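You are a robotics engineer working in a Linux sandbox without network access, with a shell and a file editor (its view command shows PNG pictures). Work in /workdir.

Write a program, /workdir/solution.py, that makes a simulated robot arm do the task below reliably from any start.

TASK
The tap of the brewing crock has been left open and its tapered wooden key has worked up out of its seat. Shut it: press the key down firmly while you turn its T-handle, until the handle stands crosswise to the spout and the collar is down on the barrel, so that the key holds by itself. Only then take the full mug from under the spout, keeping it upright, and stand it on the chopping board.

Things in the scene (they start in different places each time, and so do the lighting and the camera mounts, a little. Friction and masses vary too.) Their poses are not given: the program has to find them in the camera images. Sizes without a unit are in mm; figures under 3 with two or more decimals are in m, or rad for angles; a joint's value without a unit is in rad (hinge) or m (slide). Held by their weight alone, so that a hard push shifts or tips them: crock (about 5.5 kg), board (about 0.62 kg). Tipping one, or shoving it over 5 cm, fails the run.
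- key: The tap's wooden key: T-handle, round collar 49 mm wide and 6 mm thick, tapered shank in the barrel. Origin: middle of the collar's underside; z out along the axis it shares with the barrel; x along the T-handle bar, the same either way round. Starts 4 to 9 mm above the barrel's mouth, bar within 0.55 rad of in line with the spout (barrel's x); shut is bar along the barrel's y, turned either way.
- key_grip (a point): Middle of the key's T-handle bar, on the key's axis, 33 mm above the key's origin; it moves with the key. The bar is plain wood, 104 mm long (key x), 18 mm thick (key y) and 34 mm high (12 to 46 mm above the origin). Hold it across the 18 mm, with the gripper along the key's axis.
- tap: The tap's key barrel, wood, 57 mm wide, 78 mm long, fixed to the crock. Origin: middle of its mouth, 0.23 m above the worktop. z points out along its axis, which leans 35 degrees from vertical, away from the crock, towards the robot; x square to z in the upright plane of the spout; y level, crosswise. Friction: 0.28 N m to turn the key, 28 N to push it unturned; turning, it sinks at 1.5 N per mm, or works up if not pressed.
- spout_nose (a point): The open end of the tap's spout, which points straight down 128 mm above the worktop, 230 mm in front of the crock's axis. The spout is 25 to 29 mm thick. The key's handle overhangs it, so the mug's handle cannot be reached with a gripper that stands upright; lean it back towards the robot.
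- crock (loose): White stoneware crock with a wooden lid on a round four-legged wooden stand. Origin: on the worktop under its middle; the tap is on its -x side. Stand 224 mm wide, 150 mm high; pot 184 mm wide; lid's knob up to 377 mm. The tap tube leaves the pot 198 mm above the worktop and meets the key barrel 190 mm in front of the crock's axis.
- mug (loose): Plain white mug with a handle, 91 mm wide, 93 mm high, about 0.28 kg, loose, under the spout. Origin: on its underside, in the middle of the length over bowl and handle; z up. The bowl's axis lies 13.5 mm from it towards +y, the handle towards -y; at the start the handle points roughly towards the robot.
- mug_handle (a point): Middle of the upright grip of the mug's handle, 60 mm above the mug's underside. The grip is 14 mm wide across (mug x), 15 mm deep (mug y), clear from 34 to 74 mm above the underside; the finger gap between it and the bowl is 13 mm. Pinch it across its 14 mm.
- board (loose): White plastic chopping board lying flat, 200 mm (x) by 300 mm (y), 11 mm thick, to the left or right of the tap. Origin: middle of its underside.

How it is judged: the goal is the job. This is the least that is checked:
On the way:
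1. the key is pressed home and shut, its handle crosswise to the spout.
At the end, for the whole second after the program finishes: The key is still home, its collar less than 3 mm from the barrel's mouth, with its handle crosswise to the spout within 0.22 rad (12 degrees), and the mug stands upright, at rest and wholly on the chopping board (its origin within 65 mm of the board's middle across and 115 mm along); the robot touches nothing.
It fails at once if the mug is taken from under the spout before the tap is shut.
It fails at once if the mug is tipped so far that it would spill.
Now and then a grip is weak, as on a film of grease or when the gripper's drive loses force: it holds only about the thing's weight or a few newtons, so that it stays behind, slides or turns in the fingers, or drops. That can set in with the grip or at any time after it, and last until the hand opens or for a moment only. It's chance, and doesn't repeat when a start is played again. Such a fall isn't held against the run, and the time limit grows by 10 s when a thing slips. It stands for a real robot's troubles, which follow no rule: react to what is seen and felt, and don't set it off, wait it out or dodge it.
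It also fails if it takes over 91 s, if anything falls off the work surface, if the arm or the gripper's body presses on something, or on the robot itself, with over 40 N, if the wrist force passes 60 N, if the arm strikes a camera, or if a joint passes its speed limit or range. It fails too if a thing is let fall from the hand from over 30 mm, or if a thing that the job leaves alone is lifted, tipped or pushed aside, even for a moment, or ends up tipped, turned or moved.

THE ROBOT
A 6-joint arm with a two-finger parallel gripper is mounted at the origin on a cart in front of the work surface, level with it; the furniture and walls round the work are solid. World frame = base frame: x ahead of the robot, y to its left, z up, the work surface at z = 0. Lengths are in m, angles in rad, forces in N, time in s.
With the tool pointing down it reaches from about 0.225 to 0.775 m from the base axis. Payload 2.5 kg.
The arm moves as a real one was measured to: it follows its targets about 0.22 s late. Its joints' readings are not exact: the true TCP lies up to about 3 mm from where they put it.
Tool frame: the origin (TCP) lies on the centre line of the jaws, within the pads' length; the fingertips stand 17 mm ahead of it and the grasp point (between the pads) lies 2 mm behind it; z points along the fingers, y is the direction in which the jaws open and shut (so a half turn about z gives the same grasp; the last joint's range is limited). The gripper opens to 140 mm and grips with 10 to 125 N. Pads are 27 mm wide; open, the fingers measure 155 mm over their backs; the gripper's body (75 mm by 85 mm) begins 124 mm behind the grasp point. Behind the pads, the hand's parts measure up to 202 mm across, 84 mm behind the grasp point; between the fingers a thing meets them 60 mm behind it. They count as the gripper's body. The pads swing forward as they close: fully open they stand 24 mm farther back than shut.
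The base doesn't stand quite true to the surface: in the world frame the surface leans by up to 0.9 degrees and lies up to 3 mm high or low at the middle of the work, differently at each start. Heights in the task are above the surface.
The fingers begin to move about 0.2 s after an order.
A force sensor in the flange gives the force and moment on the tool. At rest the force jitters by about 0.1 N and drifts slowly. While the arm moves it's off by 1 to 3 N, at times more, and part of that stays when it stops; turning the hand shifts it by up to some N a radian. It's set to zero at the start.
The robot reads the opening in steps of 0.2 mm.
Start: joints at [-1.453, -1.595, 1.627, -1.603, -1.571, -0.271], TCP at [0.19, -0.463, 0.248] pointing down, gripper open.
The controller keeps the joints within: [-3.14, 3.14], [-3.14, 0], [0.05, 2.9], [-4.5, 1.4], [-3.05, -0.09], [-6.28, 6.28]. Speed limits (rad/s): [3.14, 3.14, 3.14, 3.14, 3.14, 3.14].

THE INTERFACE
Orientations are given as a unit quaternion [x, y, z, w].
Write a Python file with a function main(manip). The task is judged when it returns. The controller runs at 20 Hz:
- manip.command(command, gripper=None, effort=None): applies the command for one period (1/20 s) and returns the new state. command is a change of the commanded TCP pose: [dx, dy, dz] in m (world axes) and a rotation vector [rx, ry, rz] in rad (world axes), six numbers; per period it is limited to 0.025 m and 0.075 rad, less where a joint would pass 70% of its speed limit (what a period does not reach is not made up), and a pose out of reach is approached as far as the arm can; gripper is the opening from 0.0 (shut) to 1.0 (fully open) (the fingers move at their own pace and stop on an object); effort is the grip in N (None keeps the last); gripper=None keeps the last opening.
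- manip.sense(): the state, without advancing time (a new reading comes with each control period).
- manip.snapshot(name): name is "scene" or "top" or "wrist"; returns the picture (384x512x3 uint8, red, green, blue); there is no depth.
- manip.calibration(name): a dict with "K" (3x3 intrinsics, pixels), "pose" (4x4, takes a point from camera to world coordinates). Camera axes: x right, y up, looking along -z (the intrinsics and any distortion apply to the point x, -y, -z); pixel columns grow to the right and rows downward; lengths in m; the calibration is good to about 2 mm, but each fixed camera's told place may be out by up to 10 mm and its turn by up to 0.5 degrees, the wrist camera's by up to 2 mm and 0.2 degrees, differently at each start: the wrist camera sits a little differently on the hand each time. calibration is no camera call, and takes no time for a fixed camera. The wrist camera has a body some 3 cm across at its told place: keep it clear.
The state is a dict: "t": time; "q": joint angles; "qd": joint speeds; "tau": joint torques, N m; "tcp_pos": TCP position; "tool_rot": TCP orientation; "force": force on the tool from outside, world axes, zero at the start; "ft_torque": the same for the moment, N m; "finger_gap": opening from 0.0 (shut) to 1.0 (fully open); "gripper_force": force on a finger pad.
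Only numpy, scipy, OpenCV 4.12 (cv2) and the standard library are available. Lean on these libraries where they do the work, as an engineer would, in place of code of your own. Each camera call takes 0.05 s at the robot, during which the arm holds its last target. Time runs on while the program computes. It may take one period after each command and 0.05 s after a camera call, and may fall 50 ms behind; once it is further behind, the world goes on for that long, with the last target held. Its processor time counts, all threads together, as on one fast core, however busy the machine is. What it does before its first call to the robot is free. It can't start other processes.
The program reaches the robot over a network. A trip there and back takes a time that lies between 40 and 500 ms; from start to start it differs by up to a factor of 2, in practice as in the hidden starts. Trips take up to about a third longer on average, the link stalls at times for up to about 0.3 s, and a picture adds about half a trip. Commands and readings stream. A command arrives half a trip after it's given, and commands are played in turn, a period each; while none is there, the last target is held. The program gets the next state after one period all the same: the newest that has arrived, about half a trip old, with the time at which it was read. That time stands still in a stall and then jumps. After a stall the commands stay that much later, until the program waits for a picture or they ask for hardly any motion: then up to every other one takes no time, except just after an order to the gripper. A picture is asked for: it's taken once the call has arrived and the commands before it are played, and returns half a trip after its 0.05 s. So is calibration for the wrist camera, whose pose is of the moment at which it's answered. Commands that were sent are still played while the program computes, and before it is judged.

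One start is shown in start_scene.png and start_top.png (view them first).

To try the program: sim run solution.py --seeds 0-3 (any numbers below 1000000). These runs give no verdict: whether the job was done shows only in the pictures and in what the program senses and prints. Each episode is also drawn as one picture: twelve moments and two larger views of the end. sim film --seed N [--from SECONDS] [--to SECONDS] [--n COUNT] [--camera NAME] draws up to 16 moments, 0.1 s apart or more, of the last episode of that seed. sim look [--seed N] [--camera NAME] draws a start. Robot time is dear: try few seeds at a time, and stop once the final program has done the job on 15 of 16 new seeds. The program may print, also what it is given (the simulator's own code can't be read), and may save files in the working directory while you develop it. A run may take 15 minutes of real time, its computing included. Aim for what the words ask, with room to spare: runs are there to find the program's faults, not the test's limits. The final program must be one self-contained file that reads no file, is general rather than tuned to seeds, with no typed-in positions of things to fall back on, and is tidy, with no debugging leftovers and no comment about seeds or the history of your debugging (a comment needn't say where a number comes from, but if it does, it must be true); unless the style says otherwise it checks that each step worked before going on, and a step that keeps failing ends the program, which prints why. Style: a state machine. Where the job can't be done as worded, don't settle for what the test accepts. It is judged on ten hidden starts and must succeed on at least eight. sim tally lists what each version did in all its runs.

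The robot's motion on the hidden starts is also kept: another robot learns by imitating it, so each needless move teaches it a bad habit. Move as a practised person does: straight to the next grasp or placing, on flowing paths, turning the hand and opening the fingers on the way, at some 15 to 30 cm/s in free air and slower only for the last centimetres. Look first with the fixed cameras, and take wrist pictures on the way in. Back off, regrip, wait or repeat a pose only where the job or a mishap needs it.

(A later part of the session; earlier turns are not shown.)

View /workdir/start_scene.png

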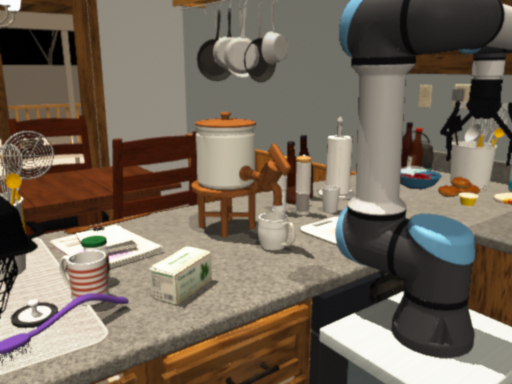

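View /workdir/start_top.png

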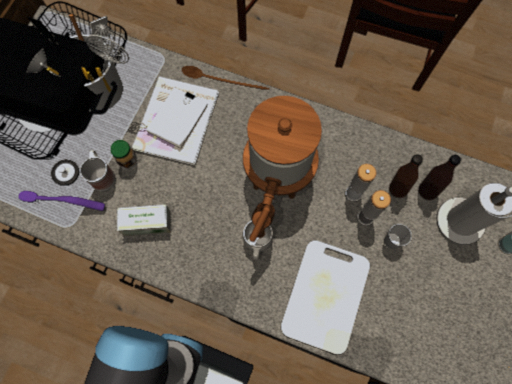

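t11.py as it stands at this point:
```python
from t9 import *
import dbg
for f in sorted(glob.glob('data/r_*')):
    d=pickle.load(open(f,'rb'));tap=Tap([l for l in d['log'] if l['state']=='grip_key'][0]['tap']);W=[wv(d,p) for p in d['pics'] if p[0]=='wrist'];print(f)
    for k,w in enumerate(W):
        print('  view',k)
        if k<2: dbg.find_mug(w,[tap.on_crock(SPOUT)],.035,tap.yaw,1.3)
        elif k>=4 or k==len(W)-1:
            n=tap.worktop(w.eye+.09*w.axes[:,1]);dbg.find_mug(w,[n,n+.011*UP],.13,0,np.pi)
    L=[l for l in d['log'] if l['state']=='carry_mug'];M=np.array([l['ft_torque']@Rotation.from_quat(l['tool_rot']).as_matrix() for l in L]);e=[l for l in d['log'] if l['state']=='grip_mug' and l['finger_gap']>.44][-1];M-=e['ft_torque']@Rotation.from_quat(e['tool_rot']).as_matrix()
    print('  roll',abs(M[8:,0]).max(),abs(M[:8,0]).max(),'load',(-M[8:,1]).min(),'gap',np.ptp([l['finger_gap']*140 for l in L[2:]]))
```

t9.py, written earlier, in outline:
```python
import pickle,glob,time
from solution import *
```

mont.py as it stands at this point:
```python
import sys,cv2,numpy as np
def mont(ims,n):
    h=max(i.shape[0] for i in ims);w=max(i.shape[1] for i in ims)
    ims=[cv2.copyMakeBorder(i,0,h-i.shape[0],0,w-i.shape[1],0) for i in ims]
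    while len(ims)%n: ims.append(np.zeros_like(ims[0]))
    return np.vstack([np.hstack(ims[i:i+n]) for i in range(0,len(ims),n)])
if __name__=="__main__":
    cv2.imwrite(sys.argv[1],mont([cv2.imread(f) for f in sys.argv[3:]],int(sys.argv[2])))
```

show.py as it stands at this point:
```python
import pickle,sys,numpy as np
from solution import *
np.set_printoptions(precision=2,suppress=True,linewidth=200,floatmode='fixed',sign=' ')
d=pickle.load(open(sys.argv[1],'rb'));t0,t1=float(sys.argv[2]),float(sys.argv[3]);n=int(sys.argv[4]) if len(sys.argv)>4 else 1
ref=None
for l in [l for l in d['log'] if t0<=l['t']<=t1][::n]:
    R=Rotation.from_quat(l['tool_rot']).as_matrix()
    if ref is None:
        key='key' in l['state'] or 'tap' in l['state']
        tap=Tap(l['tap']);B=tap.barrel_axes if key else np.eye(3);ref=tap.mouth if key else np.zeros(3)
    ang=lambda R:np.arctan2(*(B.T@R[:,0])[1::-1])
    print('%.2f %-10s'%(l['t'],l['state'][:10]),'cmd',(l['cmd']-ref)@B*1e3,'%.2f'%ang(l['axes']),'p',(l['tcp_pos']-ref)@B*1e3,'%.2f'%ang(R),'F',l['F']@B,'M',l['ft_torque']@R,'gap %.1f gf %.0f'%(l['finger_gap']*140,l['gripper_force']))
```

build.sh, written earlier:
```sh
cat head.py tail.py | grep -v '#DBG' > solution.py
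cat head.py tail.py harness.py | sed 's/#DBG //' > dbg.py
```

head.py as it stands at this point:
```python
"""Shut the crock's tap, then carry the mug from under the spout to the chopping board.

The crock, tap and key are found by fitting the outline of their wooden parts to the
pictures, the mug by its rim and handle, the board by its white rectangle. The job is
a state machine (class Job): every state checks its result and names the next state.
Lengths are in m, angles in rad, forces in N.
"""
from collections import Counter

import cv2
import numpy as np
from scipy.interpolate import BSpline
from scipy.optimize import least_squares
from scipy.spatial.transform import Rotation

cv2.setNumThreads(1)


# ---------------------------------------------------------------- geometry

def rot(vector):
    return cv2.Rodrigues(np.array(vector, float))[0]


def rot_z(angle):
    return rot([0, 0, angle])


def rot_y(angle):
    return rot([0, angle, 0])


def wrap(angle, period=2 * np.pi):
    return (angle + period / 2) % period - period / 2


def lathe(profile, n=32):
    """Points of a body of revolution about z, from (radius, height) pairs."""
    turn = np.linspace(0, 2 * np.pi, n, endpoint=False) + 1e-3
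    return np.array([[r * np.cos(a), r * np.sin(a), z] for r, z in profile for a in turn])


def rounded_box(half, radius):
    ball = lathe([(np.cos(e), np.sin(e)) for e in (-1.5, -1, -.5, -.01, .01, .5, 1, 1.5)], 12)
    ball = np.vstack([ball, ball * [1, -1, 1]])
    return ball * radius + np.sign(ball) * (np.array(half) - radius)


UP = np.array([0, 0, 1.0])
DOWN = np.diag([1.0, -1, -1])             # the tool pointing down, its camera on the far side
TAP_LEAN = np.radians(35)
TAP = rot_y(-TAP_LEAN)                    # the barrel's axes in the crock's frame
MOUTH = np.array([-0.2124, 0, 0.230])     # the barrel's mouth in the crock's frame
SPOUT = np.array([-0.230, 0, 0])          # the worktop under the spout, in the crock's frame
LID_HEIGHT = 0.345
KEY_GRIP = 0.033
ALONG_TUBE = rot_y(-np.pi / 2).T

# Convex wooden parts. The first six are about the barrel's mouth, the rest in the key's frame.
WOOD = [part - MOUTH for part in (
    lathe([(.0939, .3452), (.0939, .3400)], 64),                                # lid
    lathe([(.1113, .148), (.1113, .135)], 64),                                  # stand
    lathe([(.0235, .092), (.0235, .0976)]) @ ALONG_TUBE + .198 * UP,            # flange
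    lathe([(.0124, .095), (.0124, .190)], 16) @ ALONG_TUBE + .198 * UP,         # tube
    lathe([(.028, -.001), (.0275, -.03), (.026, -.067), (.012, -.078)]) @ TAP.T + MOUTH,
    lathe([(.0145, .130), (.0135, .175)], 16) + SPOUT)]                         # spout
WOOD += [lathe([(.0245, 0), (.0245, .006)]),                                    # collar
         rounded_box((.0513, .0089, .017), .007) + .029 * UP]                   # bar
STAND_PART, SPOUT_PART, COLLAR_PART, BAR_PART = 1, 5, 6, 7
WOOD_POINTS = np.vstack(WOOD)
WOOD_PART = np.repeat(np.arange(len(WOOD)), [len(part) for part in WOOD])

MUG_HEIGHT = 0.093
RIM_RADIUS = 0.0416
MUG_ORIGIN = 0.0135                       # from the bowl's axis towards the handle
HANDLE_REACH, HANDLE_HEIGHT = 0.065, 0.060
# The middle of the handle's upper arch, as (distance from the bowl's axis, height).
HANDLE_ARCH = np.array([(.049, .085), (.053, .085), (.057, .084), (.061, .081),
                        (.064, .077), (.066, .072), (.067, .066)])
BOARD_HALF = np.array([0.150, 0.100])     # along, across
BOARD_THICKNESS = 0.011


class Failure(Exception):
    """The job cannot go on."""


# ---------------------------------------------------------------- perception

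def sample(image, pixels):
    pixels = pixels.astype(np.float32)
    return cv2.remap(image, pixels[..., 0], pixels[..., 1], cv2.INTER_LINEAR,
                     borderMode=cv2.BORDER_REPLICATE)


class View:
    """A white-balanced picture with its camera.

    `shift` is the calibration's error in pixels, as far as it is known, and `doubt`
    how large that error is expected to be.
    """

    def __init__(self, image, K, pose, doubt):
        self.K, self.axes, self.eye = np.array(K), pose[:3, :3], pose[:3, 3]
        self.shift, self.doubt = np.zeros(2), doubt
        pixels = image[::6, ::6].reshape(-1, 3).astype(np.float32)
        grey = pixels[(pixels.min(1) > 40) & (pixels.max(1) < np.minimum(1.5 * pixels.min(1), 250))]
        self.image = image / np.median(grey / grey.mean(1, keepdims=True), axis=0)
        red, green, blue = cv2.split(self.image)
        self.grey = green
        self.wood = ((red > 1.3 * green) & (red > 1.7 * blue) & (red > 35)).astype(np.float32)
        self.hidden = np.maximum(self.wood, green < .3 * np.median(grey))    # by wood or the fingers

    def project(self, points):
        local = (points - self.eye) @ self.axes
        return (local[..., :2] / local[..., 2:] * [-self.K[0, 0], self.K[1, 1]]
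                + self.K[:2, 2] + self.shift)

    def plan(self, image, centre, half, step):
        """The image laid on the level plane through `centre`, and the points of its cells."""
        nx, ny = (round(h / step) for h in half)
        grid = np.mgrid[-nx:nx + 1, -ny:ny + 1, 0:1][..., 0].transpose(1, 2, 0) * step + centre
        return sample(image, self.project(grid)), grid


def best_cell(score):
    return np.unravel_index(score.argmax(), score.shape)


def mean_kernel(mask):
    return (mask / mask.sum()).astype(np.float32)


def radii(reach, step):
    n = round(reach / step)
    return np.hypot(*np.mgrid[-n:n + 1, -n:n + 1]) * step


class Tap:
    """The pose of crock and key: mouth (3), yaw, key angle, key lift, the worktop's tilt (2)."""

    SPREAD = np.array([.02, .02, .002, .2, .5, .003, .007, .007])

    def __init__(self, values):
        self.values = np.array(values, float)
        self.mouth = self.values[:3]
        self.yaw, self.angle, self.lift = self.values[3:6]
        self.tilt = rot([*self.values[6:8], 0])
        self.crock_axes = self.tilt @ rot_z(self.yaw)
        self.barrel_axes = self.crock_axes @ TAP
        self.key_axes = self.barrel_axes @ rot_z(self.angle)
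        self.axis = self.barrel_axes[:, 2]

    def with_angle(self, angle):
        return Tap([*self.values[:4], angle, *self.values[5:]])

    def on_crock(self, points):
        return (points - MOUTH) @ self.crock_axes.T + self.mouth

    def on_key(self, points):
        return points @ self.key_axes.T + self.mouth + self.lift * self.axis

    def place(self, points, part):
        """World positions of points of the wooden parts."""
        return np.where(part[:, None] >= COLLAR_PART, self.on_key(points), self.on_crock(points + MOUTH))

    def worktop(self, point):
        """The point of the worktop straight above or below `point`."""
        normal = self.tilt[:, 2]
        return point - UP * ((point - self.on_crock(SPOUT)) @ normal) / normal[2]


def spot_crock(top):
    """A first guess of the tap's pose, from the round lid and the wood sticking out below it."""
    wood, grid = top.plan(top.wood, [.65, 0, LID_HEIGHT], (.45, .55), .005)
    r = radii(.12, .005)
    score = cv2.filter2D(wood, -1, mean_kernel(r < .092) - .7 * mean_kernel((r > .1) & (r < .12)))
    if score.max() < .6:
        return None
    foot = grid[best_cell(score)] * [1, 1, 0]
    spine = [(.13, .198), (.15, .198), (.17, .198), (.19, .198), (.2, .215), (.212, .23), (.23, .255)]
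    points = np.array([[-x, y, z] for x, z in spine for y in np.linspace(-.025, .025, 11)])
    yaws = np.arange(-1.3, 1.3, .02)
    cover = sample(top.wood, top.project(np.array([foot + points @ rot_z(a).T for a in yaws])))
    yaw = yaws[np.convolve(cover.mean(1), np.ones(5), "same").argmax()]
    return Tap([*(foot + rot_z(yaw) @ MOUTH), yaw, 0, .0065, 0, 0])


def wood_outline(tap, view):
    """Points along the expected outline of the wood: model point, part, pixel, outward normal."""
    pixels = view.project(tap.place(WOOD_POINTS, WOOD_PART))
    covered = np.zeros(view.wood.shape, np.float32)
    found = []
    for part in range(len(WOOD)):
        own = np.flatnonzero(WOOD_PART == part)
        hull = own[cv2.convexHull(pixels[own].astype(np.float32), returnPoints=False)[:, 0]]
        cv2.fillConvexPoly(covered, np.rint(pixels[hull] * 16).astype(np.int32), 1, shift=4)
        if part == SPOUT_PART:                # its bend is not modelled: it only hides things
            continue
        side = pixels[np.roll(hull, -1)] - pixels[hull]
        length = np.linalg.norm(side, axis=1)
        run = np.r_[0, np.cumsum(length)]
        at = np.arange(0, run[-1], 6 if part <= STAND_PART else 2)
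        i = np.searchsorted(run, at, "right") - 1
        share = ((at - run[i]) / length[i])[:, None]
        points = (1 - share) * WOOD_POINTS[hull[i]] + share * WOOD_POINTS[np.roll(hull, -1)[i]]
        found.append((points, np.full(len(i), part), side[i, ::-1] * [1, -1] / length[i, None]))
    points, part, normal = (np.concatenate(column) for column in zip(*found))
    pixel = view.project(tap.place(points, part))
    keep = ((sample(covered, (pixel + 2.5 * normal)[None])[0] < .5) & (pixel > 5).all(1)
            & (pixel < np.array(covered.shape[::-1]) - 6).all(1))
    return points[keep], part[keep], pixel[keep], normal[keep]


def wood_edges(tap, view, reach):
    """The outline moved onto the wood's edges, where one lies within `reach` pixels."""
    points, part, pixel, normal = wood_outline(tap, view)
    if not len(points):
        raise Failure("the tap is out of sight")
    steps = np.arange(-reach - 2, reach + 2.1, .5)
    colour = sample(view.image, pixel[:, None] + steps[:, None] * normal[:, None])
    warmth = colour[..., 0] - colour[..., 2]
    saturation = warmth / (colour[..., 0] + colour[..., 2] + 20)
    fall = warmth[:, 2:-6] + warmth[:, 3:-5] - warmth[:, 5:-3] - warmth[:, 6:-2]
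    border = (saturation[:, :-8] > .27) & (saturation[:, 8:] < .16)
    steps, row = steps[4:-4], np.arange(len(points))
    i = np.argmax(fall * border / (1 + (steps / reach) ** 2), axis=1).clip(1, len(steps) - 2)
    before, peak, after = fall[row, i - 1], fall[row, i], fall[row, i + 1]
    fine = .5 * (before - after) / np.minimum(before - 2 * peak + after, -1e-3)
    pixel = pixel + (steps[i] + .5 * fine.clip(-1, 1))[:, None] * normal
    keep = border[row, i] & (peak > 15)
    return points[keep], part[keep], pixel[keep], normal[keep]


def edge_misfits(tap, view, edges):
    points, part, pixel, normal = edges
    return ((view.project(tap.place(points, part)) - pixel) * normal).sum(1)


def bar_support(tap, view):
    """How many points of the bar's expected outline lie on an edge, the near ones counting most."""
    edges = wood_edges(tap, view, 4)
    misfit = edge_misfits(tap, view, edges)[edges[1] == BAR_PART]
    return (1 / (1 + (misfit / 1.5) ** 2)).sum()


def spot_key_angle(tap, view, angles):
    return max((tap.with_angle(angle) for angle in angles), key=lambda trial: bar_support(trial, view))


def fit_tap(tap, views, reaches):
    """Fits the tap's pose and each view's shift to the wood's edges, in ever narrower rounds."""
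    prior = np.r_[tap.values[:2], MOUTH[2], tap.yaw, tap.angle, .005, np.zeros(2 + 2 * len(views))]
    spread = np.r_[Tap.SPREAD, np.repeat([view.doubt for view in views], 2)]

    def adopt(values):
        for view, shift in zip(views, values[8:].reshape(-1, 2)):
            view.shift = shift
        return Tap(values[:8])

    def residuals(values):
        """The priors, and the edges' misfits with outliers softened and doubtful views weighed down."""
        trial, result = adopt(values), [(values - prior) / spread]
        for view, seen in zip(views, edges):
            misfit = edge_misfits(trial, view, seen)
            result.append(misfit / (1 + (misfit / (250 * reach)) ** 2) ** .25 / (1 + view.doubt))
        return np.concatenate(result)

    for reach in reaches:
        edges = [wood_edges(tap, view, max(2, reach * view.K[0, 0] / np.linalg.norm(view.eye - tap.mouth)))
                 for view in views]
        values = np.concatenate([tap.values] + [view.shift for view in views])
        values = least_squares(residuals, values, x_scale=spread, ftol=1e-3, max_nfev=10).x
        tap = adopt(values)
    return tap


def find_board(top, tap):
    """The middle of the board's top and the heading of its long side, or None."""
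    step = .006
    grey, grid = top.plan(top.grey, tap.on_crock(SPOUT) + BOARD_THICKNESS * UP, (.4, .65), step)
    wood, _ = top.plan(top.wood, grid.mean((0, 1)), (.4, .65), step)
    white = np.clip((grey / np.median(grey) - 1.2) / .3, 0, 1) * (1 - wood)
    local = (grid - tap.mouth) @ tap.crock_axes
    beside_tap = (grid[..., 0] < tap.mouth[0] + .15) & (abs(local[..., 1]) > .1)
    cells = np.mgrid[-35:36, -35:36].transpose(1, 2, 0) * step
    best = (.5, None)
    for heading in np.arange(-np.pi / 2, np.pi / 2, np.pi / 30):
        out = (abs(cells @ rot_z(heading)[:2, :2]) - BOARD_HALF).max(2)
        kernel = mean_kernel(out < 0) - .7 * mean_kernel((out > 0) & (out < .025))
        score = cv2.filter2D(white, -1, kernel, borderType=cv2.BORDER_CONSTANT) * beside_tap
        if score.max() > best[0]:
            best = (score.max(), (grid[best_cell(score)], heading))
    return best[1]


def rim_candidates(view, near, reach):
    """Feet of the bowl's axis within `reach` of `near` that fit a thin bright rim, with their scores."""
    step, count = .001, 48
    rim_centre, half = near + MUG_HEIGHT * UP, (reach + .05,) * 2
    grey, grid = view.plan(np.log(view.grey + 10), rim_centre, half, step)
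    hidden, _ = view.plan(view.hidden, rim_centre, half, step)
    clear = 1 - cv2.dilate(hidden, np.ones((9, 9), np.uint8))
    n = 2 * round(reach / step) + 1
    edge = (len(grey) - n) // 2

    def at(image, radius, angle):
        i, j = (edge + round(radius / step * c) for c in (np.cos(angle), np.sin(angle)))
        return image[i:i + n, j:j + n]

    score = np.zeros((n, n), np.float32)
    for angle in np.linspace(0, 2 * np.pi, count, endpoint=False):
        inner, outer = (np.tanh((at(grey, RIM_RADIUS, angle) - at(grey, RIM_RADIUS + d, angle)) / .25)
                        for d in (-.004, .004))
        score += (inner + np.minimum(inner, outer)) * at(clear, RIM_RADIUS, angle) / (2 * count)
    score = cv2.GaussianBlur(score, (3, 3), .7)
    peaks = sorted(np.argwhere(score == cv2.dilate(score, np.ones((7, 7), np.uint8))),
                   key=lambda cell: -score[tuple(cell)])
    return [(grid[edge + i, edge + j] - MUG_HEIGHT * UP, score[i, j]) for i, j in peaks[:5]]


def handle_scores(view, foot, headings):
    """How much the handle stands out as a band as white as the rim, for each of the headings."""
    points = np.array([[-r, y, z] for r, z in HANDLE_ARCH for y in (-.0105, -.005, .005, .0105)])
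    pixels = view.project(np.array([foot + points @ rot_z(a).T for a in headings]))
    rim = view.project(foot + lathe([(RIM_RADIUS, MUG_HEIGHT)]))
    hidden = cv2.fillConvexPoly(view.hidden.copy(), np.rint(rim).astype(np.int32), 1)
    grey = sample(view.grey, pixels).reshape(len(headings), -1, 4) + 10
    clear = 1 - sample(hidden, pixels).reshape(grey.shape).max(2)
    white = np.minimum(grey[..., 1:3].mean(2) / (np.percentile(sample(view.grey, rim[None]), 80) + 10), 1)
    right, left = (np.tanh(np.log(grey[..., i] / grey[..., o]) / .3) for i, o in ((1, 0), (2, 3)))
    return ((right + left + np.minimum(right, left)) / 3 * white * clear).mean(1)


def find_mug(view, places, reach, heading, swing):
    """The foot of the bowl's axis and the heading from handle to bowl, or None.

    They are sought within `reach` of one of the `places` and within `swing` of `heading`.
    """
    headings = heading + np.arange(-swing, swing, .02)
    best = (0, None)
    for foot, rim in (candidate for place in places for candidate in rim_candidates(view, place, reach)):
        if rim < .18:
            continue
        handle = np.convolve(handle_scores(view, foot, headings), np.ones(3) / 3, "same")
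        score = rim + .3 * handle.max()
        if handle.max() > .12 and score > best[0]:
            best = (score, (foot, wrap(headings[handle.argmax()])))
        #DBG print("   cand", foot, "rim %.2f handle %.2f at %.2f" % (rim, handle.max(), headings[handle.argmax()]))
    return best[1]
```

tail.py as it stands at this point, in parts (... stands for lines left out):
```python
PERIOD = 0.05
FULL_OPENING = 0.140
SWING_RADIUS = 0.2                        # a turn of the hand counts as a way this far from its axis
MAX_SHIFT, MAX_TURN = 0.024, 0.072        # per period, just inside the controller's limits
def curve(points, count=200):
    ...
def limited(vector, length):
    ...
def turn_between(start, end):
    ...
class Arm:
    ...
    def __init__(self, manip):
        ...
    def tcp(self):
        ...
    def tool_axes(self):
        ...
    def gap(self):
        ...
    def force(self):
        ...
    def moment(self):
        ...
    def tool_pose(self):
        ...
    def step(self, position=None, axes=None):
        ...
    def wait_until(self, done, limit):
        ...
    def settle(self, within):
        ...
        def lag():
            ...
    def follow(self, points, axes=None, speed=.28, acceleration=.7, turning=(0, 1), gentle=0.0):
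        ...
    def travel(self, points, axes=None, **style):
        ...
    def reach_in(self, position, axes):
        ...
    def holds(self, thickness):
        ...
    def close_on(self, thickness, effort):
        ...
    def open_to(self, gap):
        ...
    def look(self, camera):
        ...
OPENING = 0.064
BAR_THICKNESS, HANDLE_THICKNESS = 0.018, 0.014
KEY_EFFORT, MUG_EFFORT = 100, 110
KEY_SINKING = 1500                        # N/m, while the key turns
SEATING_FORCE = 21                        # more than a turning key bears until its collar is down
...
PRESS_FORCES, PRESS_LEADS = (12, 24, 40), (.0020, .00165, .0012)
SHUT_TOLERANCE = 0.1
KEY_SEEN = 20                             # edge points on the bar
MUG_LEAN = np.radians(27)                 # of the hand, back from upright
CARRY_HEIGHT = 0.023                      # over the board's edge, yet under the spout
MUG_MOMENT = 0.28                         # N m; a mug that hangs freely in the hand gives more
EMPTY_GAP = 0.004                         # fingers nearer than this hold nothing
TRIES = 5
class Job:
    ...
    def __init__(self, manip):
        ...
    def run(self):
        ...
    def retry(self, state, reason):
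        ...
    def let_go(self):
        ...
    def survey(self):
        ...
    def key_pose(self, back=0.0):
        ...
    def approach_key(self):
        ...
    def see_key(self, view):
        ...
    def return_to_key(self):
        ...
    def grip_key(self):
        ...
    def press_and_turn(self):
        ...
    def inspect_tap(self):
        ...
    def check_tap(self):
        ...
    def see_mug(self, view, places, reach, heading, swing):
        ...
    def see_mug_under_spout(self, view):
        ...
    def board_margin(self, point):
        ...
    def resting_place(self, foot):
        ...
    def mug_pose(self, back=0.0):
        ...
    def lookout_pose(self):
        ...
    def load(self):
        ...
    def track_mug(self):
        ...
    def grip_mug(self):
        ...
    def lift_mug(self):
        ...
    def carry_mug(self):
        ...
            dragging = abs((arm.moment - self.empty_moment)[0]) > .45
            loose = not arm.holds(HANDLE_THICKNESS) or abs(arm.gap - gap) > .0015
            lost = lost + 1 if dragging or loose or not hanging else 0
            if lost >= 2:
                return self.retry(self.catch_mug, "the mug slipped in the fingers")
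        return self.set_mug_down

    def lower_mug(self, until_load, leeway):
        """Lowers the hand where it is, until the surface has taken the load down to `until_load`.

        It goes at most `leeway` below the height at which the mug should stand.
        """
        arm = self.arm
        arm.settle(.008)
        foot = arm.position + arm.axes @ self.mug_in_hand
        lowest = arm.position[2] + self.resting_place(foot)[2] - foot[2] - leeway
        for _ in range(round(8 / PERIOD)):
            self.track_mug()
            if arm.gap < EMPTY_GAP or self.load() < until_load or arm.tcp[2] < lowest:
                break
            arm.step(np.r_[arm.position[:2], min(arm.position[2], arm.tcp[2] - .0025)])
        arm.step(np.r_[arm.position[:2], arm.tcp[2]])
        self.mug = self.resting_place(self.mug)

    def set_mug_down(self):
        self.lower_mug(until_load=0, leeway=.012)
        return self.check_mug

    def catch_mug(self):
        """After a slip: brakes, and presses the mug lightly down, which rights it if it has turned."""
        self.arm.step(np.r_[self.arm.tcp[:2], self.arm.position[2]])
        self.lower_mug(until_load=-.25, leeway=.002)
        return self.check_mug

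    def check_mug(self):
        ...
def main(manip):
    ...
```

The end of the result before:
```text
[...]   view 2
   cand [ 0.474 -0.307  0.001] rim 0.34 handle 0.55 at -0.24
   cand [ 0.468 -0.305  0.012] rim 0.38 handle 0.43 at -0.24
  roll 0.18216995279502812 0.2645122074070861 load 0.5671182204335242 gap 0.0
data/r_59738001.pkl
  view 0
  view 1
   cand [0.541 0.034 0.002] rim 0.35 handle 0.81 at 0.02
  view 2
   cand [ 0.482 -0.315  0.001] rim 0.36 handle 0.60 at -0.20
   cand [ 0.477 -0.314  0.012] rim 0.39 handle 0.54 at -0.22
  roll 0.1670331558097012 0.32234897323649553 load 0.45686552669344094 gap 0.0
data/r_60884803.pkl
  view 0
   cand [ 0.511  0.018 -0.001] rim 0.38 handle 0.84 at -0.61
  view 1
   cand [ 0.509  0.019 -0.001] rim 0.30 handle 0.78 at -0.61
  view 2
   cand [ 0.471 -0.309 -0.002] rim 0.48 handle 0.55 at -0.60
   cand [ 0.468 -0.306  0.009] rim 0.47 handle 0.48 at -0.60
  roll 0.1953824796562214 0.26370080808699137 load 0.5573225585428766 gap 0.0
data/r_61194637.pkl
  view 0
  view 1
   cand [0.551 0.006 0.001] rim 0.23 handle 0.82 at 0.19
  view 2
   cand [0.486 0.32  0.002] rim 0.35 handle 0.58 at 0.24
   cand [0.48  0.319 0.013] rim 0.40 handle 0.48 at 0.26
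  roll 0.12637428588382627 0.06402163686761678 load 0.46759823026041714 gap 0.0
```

```bash
cd /workdir; sed -i 's/^RIM_RADIUS = 0.0416/RIM_RADIUS = 0.0404/' head.py; sh build.sh; python3 t11.py | grep -v roll | tr '\n' ' ' | sed 's/data/\n/g; s/cand \[[^]]*\]//g; s/  */ /g'; echo
python3 - <<'E'
s=open('fault.py').read()
a=s.index("_FA=");b=s.index("_oc=")
s=s[:a]+'''_FA=[[('carry_mug',17,.0135/.14,10,999)],
     [('press_and_turn',20,.0185/.14,10,999),('lift_mug',0,.0135/.14,10,999)],
     [('carry_mug',22,.013/.14,10,999)],
     [('carry_mug',6,.03/.14,10,8)],
     [('carry_mug',26,.0135/.14,10,999)],
     [('carry_mug',12,.0135/.14,10,3)]][_n]
'''+s[b:]
open('fault.py','w').write(s)
E
sh build.sh; echo 0 > fault_n; for s in 11 13 14; do sim run dbg_fault.py --seeds $s; done
```

```text

/r_49980825.pkl view 0 view 1 rim 0.38 handle 0.83 at 0.21 view 2 rim 0.37 handle 0.57 at 0.26 
/r_50472079.pkl view 0 rim 0.20 handle 0.62 at -0.21 view 1 rim 0.48 handle 0.79 at -0.23 view 2 rim 0.43 handle 0.60 at -0.20 
/r_56529202.pkl view 0 rim 0.53 handle 0.58 at -0.55 view 1 rim 0.56 handle 0.71 at -0.55 view 2 rim 0.41 handle 0.36 at -0.50 
/r_56845067.pkl view 0 rim 0.59 handle 0.61 at -0.54 view 1 rim 0.51 handle 0.82 at -0.56 view 2 view 3 view 4 rim 0.83 handle 0.31 at -1.32 rim 0.51 handle 0.31 at -1.32 view 5 rim 0.82 handle 0.33 at -1.32 rim 0.58 handle 0.33 at -1.32 view 6 rim 0.83 handle 0.35 at -1.32 rim 0.60 handle 0.33 at -1.32 view 7 rim 0.84 handle 0.33 at -1.32 rim 0.63 handle 0.30 at -1.30 view 8 rim 0.83 handle 0.32 at -1.30 rim 0.67 handle 0.31 at -0.92 
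/r_58058153.pkl view 0 rim 0.42 handle 0.70 at -0.32 view 1 rim 0.37 handle 0.70 at -0.30 view 2 rim 0.37 handle 0.32 at -0.26 
/r_58233119.pkl view 0 view 1 rim 0.58 handle 0.70 at -0.52 view 2 rim 0.19 handle 0.55 at 0.20 rim 0.43 handle 0.38 at 0.24 
/r_58768694.pkl view 0 rim 0.19 handle 0.36 at -0.46 view 1 rim 0.55 handle 0.79 at -0.50 view 2 rim 0.37 handle 0.57 at 0.24 
/r_58827808.pkl view 0 view 1 rim 0.47 handle 0.48 at 0.51 view 2 rim 0.21 handle 0.74 at -0.24 rim 0.20 handle 0.71 at -0.14 rim 0.46 handle 0.61 at -0.20 
/r_59684858.pkl view 0 rim 0.46 handle 0.66 at 0.01 view 1 rim 0.47 handle 0.78 at 0.01 view 2 rim 0.44 handle 0.43 at -0.24 
/r_59738001.pkl view 0 rim 0.26 handle 0.81 at 0.02 view 1 rim 0.53 handle 0.79 at 0.02 view 2 rim 0.44 handle 0.54 at -0.22 
/r_60884803.pkl view 0 rim 0.52 handle 0.80 at -0.61 view 1 rim 0.58 handle 0.75 at -0.61 view 2 rim 0.54 handle 0.44 at -0.62 
/r_61194637.pkl view 0 rim 0.19 handle 0.81 at 0.17 view 1 rim 0.50 handle 0.79 at 0.19 view 2 rim 0.19 handle 0.58 at 0.18 rim 0.43 handle 0.48 at 0.26 
seed 11: ran (31.02 s, 0.24 s of it while the program computed)
  peaks (forces smoothed over 0.04 s; joint_speed as a share of its limit): {'wrist_N': 29.03, 'joint_speed': 0.51}
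  printed:
      0.0 s  survey
      0.0 s  approach_key
       tap [ 0.5057  0.0461  0.2296 -0.2046  0.0346  0.0059  0.      0.0008] [ 0.5182  0.0446  0.227  -0.2028  0.0039  0.007  -0.0085 -0.0015] 37.034832934074416 [0.4523 0.3016 0.0106] -1.1102230246251565e-15
       cand [ 0.4963  0.0502 -0.0031] rim 0.58 handle 0.64 at -0.54
      4.2 s  grip_key
      5.8 s  press_and_turn
      9.9 s  inspect_tap
     12.5 s  check_tap
       key [ 0.5175  0.0452  0.2271 -0.2048  1.5531  0.0016 -0.0022 -0.0018] 93.54350384179286
       cand [ 0.4957  0.0522 -0.0029] rim 0.55 handle 0.77 at -0.56
     13.1 s  grip_mug
     15.3 s  lift_mug
     15.8 s  carry_mug
    FAULT ('carry_mug', 17, 0.09642857142857142, 10, 999) 16.6
             the mug slipped in the fingers
     16.9 s  catch_mug
     21.5 s  check_mug
       cand [ 0.4939  0.1608 -0.0032] rim 0.84 handle 0.66 at -0.12
       cand [0.4879 0.1618 0.0078] rim 0.19 handle 0.54 at -0.12
       margin -0.03941006183220813
             the mug is not on the board yet
     23.3 s  grip_mug
     25.0 s  lift_mug
     25.6 s  carry_mug
     26.9 s  set_mug_down
     27.7 s  check_mug
       cand [ 0.479   0.302  -0.0035] rim 0.28 handle 0.50 at 0.18
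       cand [0.475  0.302  0.0075] rim 0.63 handle 0.48 at -2.64
       margin 0.09821712894936997
    Done: the tap is shut and the mug stands on the board.
    data/r_56845067.pkl
seed 11 drawn, picture: /workdir/pics/film_20_11.png
1 run
seed 13: ran (31.48 s, 0.23 s of it while the program computed)
  peaks (forces smoothed over 0.04 s; joint_speed as a share of its limit): {'wrist_N': 28.78, 'joint_speed': 0.4}
  printed:
      0.0 s  survey
      0.0 s  approach_key
       tap [ 0.5696  0.0579  0.2305 -0.1076 -0.3404  0.0055  0.0006 -0.0011] [ 0.5651  0.0578  0.2311 -0.1001 -0.3408  0.0075 -0.0018 -0.0009] 38.10893682144115 [0.4744 0.3119 0.0115] 0.10471975511965859
      3.7 s  grip_key
      5.2 s  press_and_turn
    FAULT ('press_and_turn', 20, 0.13214285714285712, 10, 999) 6.2167
             the key slipped in the fingers
      6.7 s  return_to_key
       key [ 0.5627  0.0569  0.2315 -0.0976 -1.0251  0.0054 -0.0021  0.0039] 42.78698783265685
      8.4 s  grip_key
      9.9 s  press_and_turn
     12.4 s  inspect_tap
     14.7 s  check_tap
       key [ 0.5645  0.0562  0.2312 -0.0957 -1.5609  0.0035 -0.      0.0055] 86.47299572603598
       cand [0.5367 0.0599 0.0013] rim 0.37 handle 0.47 at -0.54
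     15.3 s  grip_mug
     17.4 s  lift_mug
    FAULT ('lift_mug', 0, 0.09642857142857142, 10, 999) 17.375
             the mug slipped in the fingers
     18.0 s  catch_mug
     21.0 s  check_mug
       cand [0.535  0.058  0.0014] rim 0.51 handle 0.79 at -0.54
       cand [0.532  0.061  0.0124] rim 0.27 handle 0.73 at -0.54
       margin -0.15926683042031617
             the mug is not on the board yet
     22.9 s  grip_mug
     24.7 s  lift_mug
     25.2 s  carry_mug
     27.4 s  set_mug_down
     28.3 s  check_mug
       cand [0.492  0.312  0.0016] rim 0.20 handle 0.62 at 0.19
       cand [0.491  0.32   0.0016] rim 0.19 handle 0.66 at 0.33
       cand [0.484  0.315  0.0126] rim 0.39 handle 0.49 at 0.27
       margin 0.09832056430622423
    Done: the tap is shut and the mug stands on the board.
    data/r_57665550.pkl
seed 13 drawn, picture: /workdir/pics/film_21_13.png
1 run
seed 14: ran (31.11 s, 0.36 s of it while the program computed)
  peaks (forces smoothed over 0.04 s; joint_speed as a share of its limit): {'wrist_N': 28.47, 'joint_speed': 0.34}
  printed:
      0.0 s  survey
      0.0 s  approach_key
       tap [ 0.555  -0.0353  0.23    0.1669  0.1374  0.0057 -0.0003 -0.0013] [ 0.5618 -0.0448  0.2304  0.1636  0.1311  0.0066 -0.0044 -0.0077] 17.20632042633359 [0.4539 0.3098 0.011 ] -0.1047197551196608
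       cand [ 0.5452 -0.0457  0.0003] rim 0.39 handle 0.84 at 0.38
             the key is not seen
      3.8 s  return_to_key
       key [ 0.5624 -0.0486  0.2308  0.161   0.1228  0.0065 -0.006  -0.0073] 20.867303212169144
      4.4 s  grip_key
      6.1 s  press_and_turn
      9.6 s  inspect_tap
     11.8 s  check_tap
       key [ 0.5639 -0.0508  0.2288  0.18    1.5419  0.0039  0.0011 -0.009 ] 59.89462214272055
       cand [ 0.5436 -0.0467 -0.0013] rim 0.68 handle 0.51 at 0.38
     12.3 s  grip_mug
     14.3 s  lift_mug
     14.7 s  carry_mug
    FAULT ('carry_mug', 22, 0.09285714285714285, 10, 999) 15.8083
             the mug slipped in the fingers
     16.0 s  catch_mug
     20.8 s  check_mug
       cand [ 0.5167  0.0996 -0.0015] rim 0.67 handle 0.78 at 0.38
       cand [0.5107 0.0976 0.0095] rim 0.48 handle 0.65 at 0.38
       margin -0.09364668238217444
             the mug is not on the board yet
     22.5 s  grip_mug
     24.2 s  lift_mug
     24.7 s  carry_mug
     26.5 s  set_mug_down
     27.8 s  check_mug
       cand [0.4733 0.3042 0.0094] rim 0.39 handle 0.30 at 0.40
       margin 0.0947125404960121
    Done: the tap is shut and the mug stands on the board.
    data/r_59657526.pkl
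seed 14 drawn, picture: /workdir/pics/film_22_14.png
1 run
```

```bash
cd /workdir; cat > t12.py <<'E'
from t9 import *
from mont import mont
ims=[]
d=pickle.load(open('data/r_59657526.pkl','rb'));W=[wv(d,p) for p in d['pics'] if p[0]=='wrist']
taps=[Tap([l for l in d['log'] if l['state']==s][0]['tap']) for s in('return_to_key','grip_key','grip_mug')]
for w,tap in zip(W,taps):
    im=cv2.resize(w.image[:300,110:410,::-1].clip(0,255),None,fx=2,fy=2,interpolation=cv2.INTER_CUBIC)
    for c,pp in(((255,0,0),wood_outline(tap,w)[2]),((0,255,0),wood_edges(tap,w,4)[2])):
        for p in pp: cv2.circle(im,tuple(((p-[110,0]+.5)*2).astype(int)),1,c,-1)
    ims.append(im)
ims.append([p[1] for p in d['pics'] if p[0]=='wrist'][0][...,::-1]);ims.append(d['pics'][0][1][...,::-1])
d=pickle.load(open('data/r_56845067.pkl','rb'));ims.append([p[1] for p in d['pics'] if p[0]=='wrist'][-1][...,::-1])
cv2.imwrite('m.png',mont([i.astype(np.uint8) for i in ims],3))
E
python3 t12.py; python3 show.py data/r_59657526.pkl 5.7 9.9 4
```

View /workdir/m.png

```text
5.72 grip_key   cmd [-0.00  0.00 37.47] 0.12 p [-0.08  0.00 40.40] 0.12 F [ 0.43 -0.58 -0.24] M [ 0.14 -1.12  0.04] gap 64.0 gf 0
5.92 grip_key   cmd [-0.00  0.00 37.47] 0.12 p [-0.02  0.02 38.03] 0.12 F [ 0.21 -0.71  0.47] M [ 0.15 -1.12  0.04] gap 49.9 gf 0
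6.12 press_and_ cmd [-0.00  0.00 35.69] 0.13 p [  0.09   0.09  37.70] 0.12 F [-2.08  0.68  7.14] M [ 0.91 -1.81 -0.19] gap 15.0 gf 97
6.31 press_and_ cmd [-0.00  0.00 35.69] 0.27 p [  0.14   0.06  37.60] 0.12 F [-3.62  1.75 11.55] M [ 1.22 -2.26 -0.18] gap 15.0 gf 98
6.52 press_and_ cmd [-0.05  0.00 35.21] 0.44 p [ 0.39 -0.20 36.79] 0.18 F [-4.62  1.72 17.56] M [ 1.25 -2.69  0.21] gap 15.0 gf 98
6.72 press_and_ cmd [-0.06  0.00 34.13] 0.59 p [ 0.27 -0.07 35.98] 0.31 F [-1.80  0.84  8.04] M [ 0.88 -1.35  0.32] gap 15.0 gf 97
6.92 press_and_ cmd [-0.06  0.00 33.49] 0.72 p [ 0.25 -0.01 35.23] 0.47 F [-1.64  0.95  9.44] M [ 1.38 -1.23  0.32] gap 15.0 gf 97
7.12 press_and_ cmd [-0.06  0.00 32.60] 0.83 p [  0.23   0.04  34.42] 0.62 F [-2.52  1.57 10.86] M [ 1.80 -1.05  0.32] gap 14.9 gf 98
7.32 press_and_ cmd [-0.06  0.00 31.83] 0.93 p [  0.21   0.08  33.62] 0.74 F [-2.97  2.75 12.07] M [ 2.19 -0.86  0.33] gap 14.9 gf 98
7.53 press_and_ cmd [-0.07  0.00 31.05] 1.02 p [  0.19   0.10  32.80] 0.86 F [-4.11  2.72 12.98] M [ 2.53 -0.63  0.33] gap 14.9 gf 98
7.72 press_and_ cmd [-0.09  0.00 30.46] 1.09 p [  0.17   0.11  32.06] 0.95 F [-4.31  2.81 13.69] M [ 2.81 -0.41  0.32] gap 14.9 gf 98
7.91 press_and_ cmd [-0.12  0.00 29.58] 1.15 p [  0.15   0.14  31.36] 1.03 F [-4.58  3.26 15.89] M [ 3.04 -0.17  0.32] gap 14.9 gf 98
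8.12 press_and_ cmd [-0.15  0.02 28.97] 1.21 p [  0.23   0.00  30.71] 1.10 F [-4.52  2.53 17.84] M [ 2.93 -0.26  0.33] gap 15.0 gf 98
8.32 press_and_ cmd [-0.19  0.02 28.69] 1.26 p [ 0.50 -0.28 30.31] 1.16 F [-4.78  1.38 22.81] M [ 2.77 -0.42  0.33] gap 15.0 gf 99
8.53 press_and_ cmd [-0.22  0.02 28.44] 1.30 p [ 0.72 -0.44 30.00] 1.22 F [-3.94  0.48 24.60] M [ 2.58 -0.37  0.33] gap 15.0 gf 99
8.72 press_and_ cmd [-0.24  0.02 28.27] 1.34 p [ 0.83 -0.50 29.82] 1.27 F [-3.95  0.28 25.99] M [ 2.47 -0.29  0.32] gap 15.0 gf 99
8.90 press_and_ cmd [-0.26  0.02 28.12] 1.41 p [ 0.92 -0.55 29.68] 1.30 F [-3.90  0.18 27.12] M [ 2.37 -0.20  0.33] gap 15.0 gf 99
9.11 press_and_ cmd [-0.27  0.02 28.04] 1.52 p [ 0.98 -0.58 29.58] 1.35 F [-3.68  0.27 27.21] M [ 2.31 -0.09  0.32] gap 15.0 gf 100
9.30 press_and_ cmd [-0.28  0.02 27.98] 1.57 p [ 1.02 -0.60 29.49] 1.44 F [-3.65  0.32 28.72] M [ 2.28  0.10  0.33] gap 15.0 gf 100
9.52 press_and_ cmd [-0.29  0.02 27.90] 1.57 p [ 1.03 -0.61 29.42] 1.53 F [-3.52  0.15 28.16] M [ 2.24  0.30  0.31] gap 15.0 gf 100
9.72 inspect_ta cmd [-0.30  0.02 27.88] 1.57 p [ 1.05 -0.63 29.37] 1.56 F [-3.42  0.08 29.00] M [ 2.20  0.37  0.32] gap 15.0 gf 100
```

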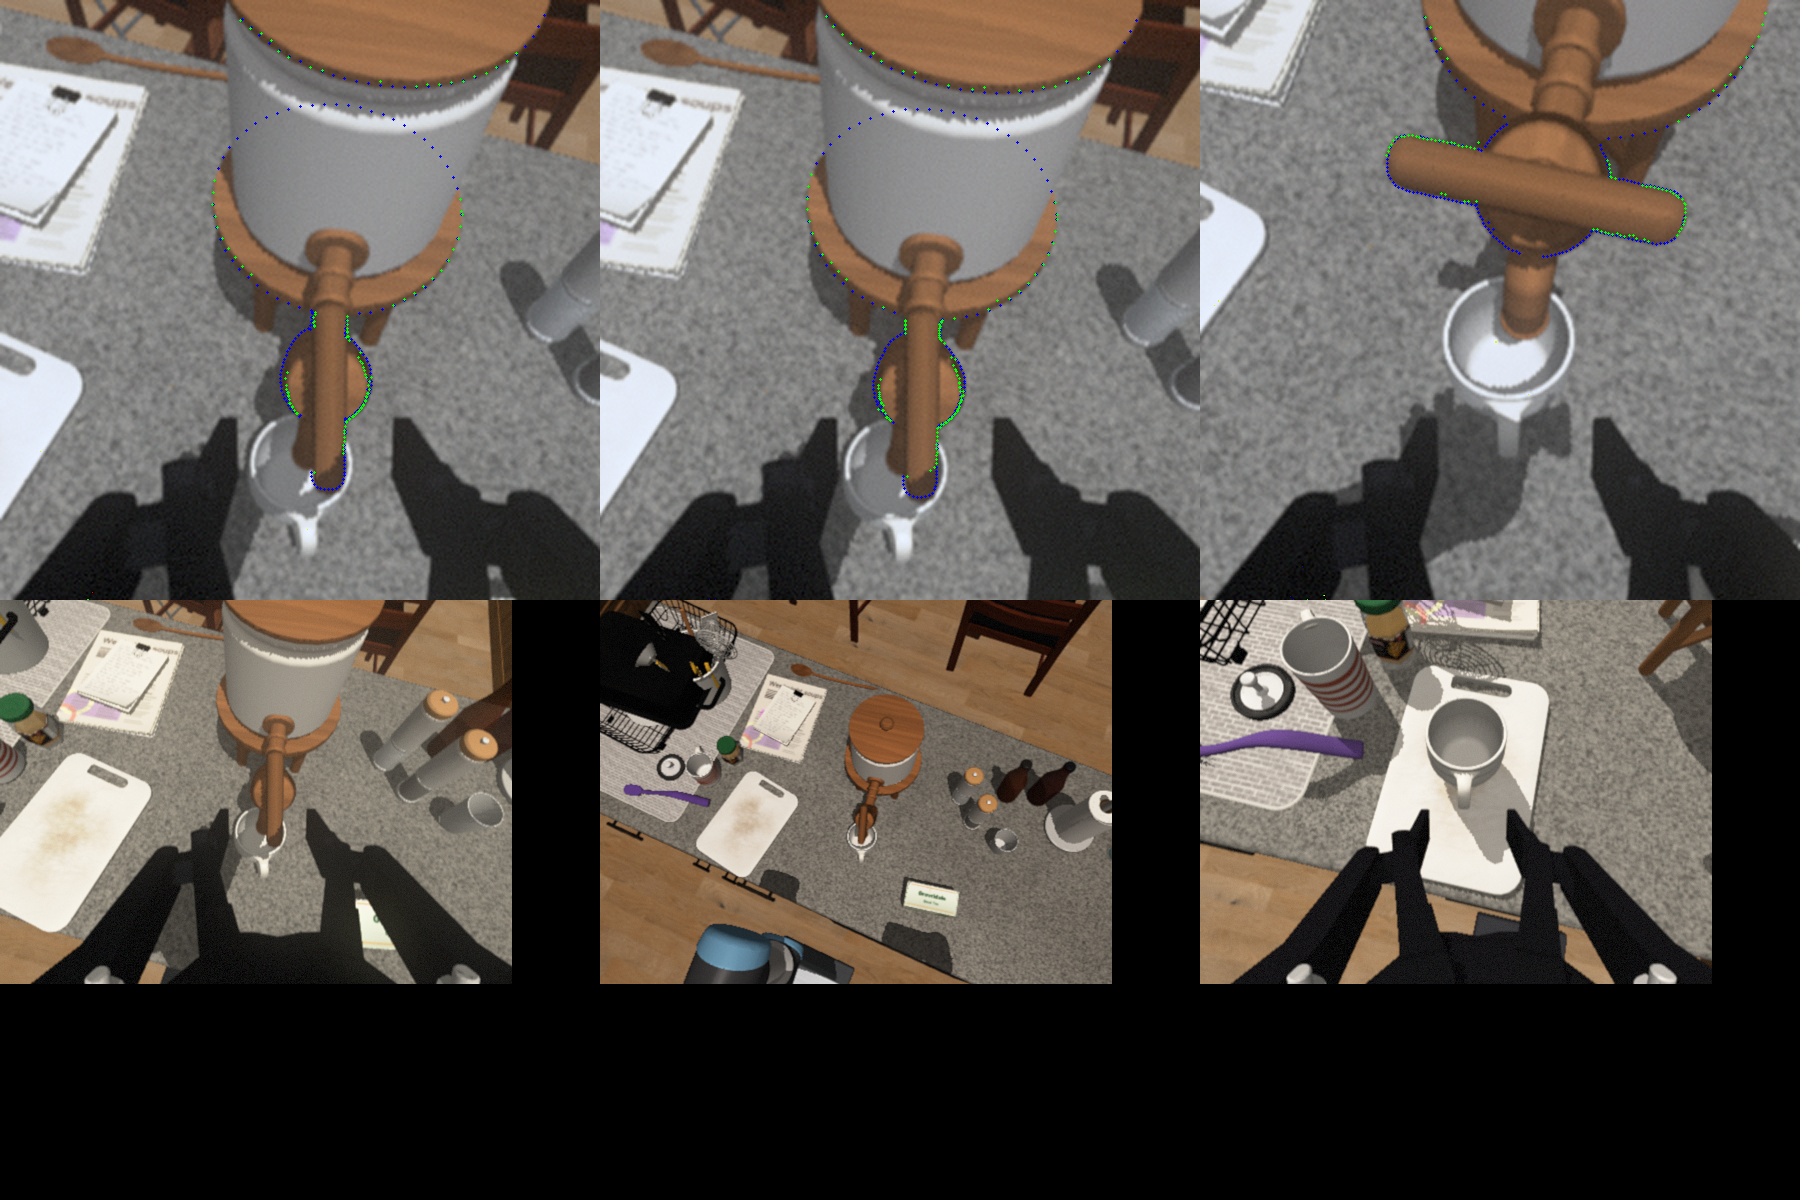

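```bash
cd /workdir; python3 - <<'E'
s=open('head.py').read()
s=s.replace('''        pixels = image[::6, ::6].reshape(-1, 3).astype(np.float32)
        grey = pixels[(pixels.min(1) > 40) & (pixels.max(1) < np.minimum(1.5 * pixels.min(1), 250))]
''','''        veil = np.percentile(image[::6, ::6, 1], 3)    # glare lifts the blacks and pales the wood
        image = np.maximum(image - np.float32(veil), 0)
        pixels = image[::6, ::6].reshape(-1, 3)
        low, high = pixels.min(1), pixels.max(1)
        grey = pixels[(low > 30) & (high < 1.6 * low) & (high + veil < 250)]
''').replace("border = (saturation[:, :-8] > .27) & (saturation[:, 8:] < .16)","border = (saturation[:, :-8] > .18) & (saturation[:, 8:] < np.minimum(.16, .5 * saturation[:, :-8]))").replace("(red > 35)","(red > 25)")
s=s.replace('''        score = rim + .3 * handle.max()
''','''        handle *= 1 - .15 * abs(headings - heading)    # in doubt, the heading that is expected
        score = rim + .3 * handle.max()
''')
open('head.py','w').write(s)
s=open('tail.py').read()
s=s.replace("def lower_mug(self, until_load, leeway):","def lower_mug(self, until_load, leeway, lead):").replace("arm.tcp[2] - .0025","arm.tcp[2] - lead")
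s=s.replace("at which the mug should stand.\n","at which the mug should stand. The command\n        leads the hand by `lead` only, which limits the force however late the touch is felt.\n")
s=s.replace("leeway=.012)","leeway=.012, lead=.0025)").replace("leeway=.002)","leeway=.002, lead=.0045)")
open('tail.py','w').write(s)
E
sh build.sh
cat > t13.py <<'E'
from t9 import *
for f in sorted(glob.glob('data/r_*')):
    d=pickle.load(open(f,'rb'));top,scene=[View(p[1],**d['cal'][p[0]],doubt=2.5) for p in d['pics'][:2]]
    tap=fit_tap(spot_crock(top),[top],(.015,.008));tap=spot_key_angle(tap,top,np.arange(-.6,.61,.1))
    t0=tap=fit_tap(tap,[scene,top],(.02,.01,.005));b=find_board(top,tap)
    W=[wv(d,p) for p in d['pics'] if p[0]=='wrist'];tap=fit_tap(tap,[scene,top,W[0]],(.015,.006,.003));s0=bar_support(tap,W[0])
    t1=fit_tap(tap,[scene,top,W[0]],(.006,.003,.003))
    k=[i for i,p in enumerate([p for p in d['pics'] if p[0]=='wrist']) if p[2]['tcp_pos'][2]<.25][0]
    t2=fit_tap(tap.with_angle(np.pi/2),[W[k]],(.008,.004,.003))
    print(f[7:12],b[0][:2],tap.values[:6],'fixed',(t0.mouth-tap.mouth)*1e3,'more',(t1.mouth-tap.mouth)*1e3,'2nd',(t2.mouth-tap.mouth)*1e3,'%.3f'%(t2.yaw-tap.yaw),'sup %.0f %.0f'%(s0,bar_support(t2,W[k])))
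E
OMP_NUM_THREADS=1 python3 t13.py; python3 t11.py | grep -v roll | tr '\n' ' ' | sed 's/data/\n/g; s/cand \[[^]]*\]//g; s/  */ /g'
```

```text
49980 [0.467 0.297] [ 0.548  0.064  0.232 -0.112  0.253  0.008] fixed [-3.544 -2.972 -1.896] more [ 0.055 -0.012  0.002] 2nd [-0.357 -0.083 -0.447] 0.002 sup 32 88
50472 [ 0.458 -0.291] [ 0.544 -0.004  0.234 -0.047 -0.263  0.007] fixed [ 3.65   0.029 -3.474] more [ 0.064  0.033 -0.071] 2nd [ 1.318 -0.863  0.072] 0.002 sup 34 97
56529 [ 0.458 -0.285] [ 0.562  0.049  0.23  -0.09  -0.002  0.007] fixed [-2.9   -0.355 -0.071] more [-0.002  0.024  0.111] 2nd [ 1.945  0.786 -2.055] -0.004 sup 43 85
56845 [0.452 0.302] [ 0.518  0.045  0.227 -0.203  0.004  0.007] fixed [-12.478   1.413   2.58 ] more [ 0.027 -0.033 -0.022] 2nd [-0.718  0.55   0.198] -0.002 sup 37 94
57665 [0.474 0.312] [ 0.565  0.058  0.231 -0.1   -0.341  0.008] fixed [ 4.595  0.112 -0.652] more [-0.015  0.013  0.007] 2nd [-0.65  -1.466  0.124] 0.004 sup 38 91
58058 [ 0.459 -0.303] [ 0.511 -0.034  0.228  0.042  0.127  0.007] fixed [ 0.664 -4.069  2.408] more [-0.014  0.004  0.015] 2nd [ 0.064 -1.024  0.482] -0.000 sup 34 61
58233 [0.468 0.309] [ 0.525  0.079  0.232 -0.137  0.38   0.008] fixed [-4.558 -0.321 -1.582] more [ 0.026 -0.004  0.014] 2nd [ 2.003 -1.967 -1.665] -0.003 sup 35 96
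58768 [0.463 0.305] [ 0.575  0.043  0.232 -0.176  0.383  0.008] fixed [-10.64    1.075  -1.578] more [ 0.067 -0.025 -0.035] 2nd [-0.911 -1.392  0.276] -0.004 sup 36 94
58827 [ 0.457 -0.294] [ 0.567 -0.046  0.231  0.129  0.179  0.007] fixed [ 3.025 -0.279 -1.012] more [ 0.035  0.015 -0.034] 2nd [ 0.024 -2.424  0.123] 0.004 sup 33 91
59657 [0.454 0.31 ] [ 0.561 -0.045  0.23   0.166  0.131  0.007] fixed [-6.005  9.653 -0.202] more [-0.006  0.01   0.009] 2nd [ 1.814 -6.044  0.012] 0.016 sup 35 91
59684 [ 0.456 -0.308] [0.533 0.024 0.23  0.131 0.073 0.007] fixed [ 1.249 -5.527  0.24 ] more [-0.054 -0.018  0.04 ] 2nd [-0.108 -0.853 -0.082] -0.003 sup 35 92
59738 [ 0.465 -0.317] [ 0.552  0.021  0.233 -0.204  0.027  0.008] fixed [ 2.409 -6.473 -2.388] more [0.002 0.02  0.028] 2nd [ 0.323 -1.088 -1.509] 0.001 sup 44 56
60884 [ 0.461 -0.298] [ 0.528  0.016  0.229 -0.175  0.148  0.007] fixed [4.44  0.343 0.519] more [-0.044  0.028  0.059] 2nd [-1.124  0.366 -0.127] -0.001 sup 33 74
61194 [0.462 0.311] [ 0.572  0.005  0.231 -0.146  0.221  0.008] fixed [-2.91  -3.149 -0.716] more [-0.008  0.001  0.008] 2nd [-1.589  0.326  0.383] -0.007 sup 34 98

/r_49980825.pkl view 0 view 1 rim 0.38 handle 0.79 at 0.21 view 2 rim 0.37 handle 0.55 at 0.24 
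/r_50472079.pkl view 0 rim 0.20 handle 0.62 at -0.21 view 1 rim 0.48 handle 0.77 at -0.23 view 2 rim 0.43 handle 0.58 at -0.20 
/r_56529202.pkl view 0 rim 0.53 handle 0.55 at -0.55 view 1 rim 0.56 handle 0.67 at -0.55 view 2 rim 0.41 handle 0.33 at -0.50 
/r_56845067.pkl view 0 rim 0.60 handle 0.60 at -0.54 view 1 rim 0.55 handle 0.72 at -0.56 view 2 view 3 rim 0.23 handle 0.52 at 0.18 rim 0.63 handle 0.45 at 0.18 
/r_57665550.pkl view 0 rim 0.18 handle 0.62 at -0.62 view 1 view 2 view 3 view 4 rim 0.20 handle 0.62 at 0.20 rim 0.18 handle 0.63 at 0.34 rim 0.36 handle 0.49 at 0.28 
/r_58058153.pkl view 0 rim 0.43 handle 0.67 at -0.32 view 1 rim 0.37 handle 0.66 at -0.30 view 2 rim 0.37 handle 0.31 at -0.26 
/r_58233119.pkl view 0 view 1 rim 0.58 handle 0.66 at -0.52 view 2 rim 0.19 handle 0.53 at 0.20 rim 0.43 handle 0.36 at 0.24 
/r_58768694.pkl view 0 rim 0.19 handle 0.35 at -0.46 view 1 rim 0.55 handle 0.76 at -0.50 view 2 rim 0.37 handle 0.56 at 0.24 
/r_58827808.pkl view 0 view 1 rim 0.46 handle 0.47 at 0.51 view 2 rim 0.21 handle 0.72 at -0.24 rim 0.21 handle 0.71 at -0.14 rim 0.46 handle 0.60 at -0.20 
/r_59657526.pkl view 0 rim 0.31 handle 0.80 at 0.38 view 1 rim 0.36 handle 0.84 at 0.38 view 2 view 3 view 4 rim 0.38 handle 0.28 at 0.42 
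/r_59684858.pkl view 0 rim 0.46 handle 0.65 at 0.01 view 1 rim 0.47 handle 0.77 at 0.01 view 2 rim 0.44 handle 0.42 at -0.24 
/r_59738001.pkl view 0 rim 0.27 handle 0.78 at 0.02 view 1 rim 0.54 handle 0.77 at 0.02 view 2 rim 0.45 handle 0.53 at -0.22 
/r_60884803.pkl view 0 rim 0.53 handle 0.76 at -0.61 view 1 rim 0.58 handle 0.70 at -0.61 view 2 rim 0.54 handle 0.40 at -0.62 
/r_61194637.pkl view 0 rim 0.19 handle 0.78 at 0.17 view 1 rim 0.50 handle 0.76 at 0.19 view 2 rim 0.19 handle 0.57 at 0.18 rim 0.44 handle 0.46 at 0.26
```

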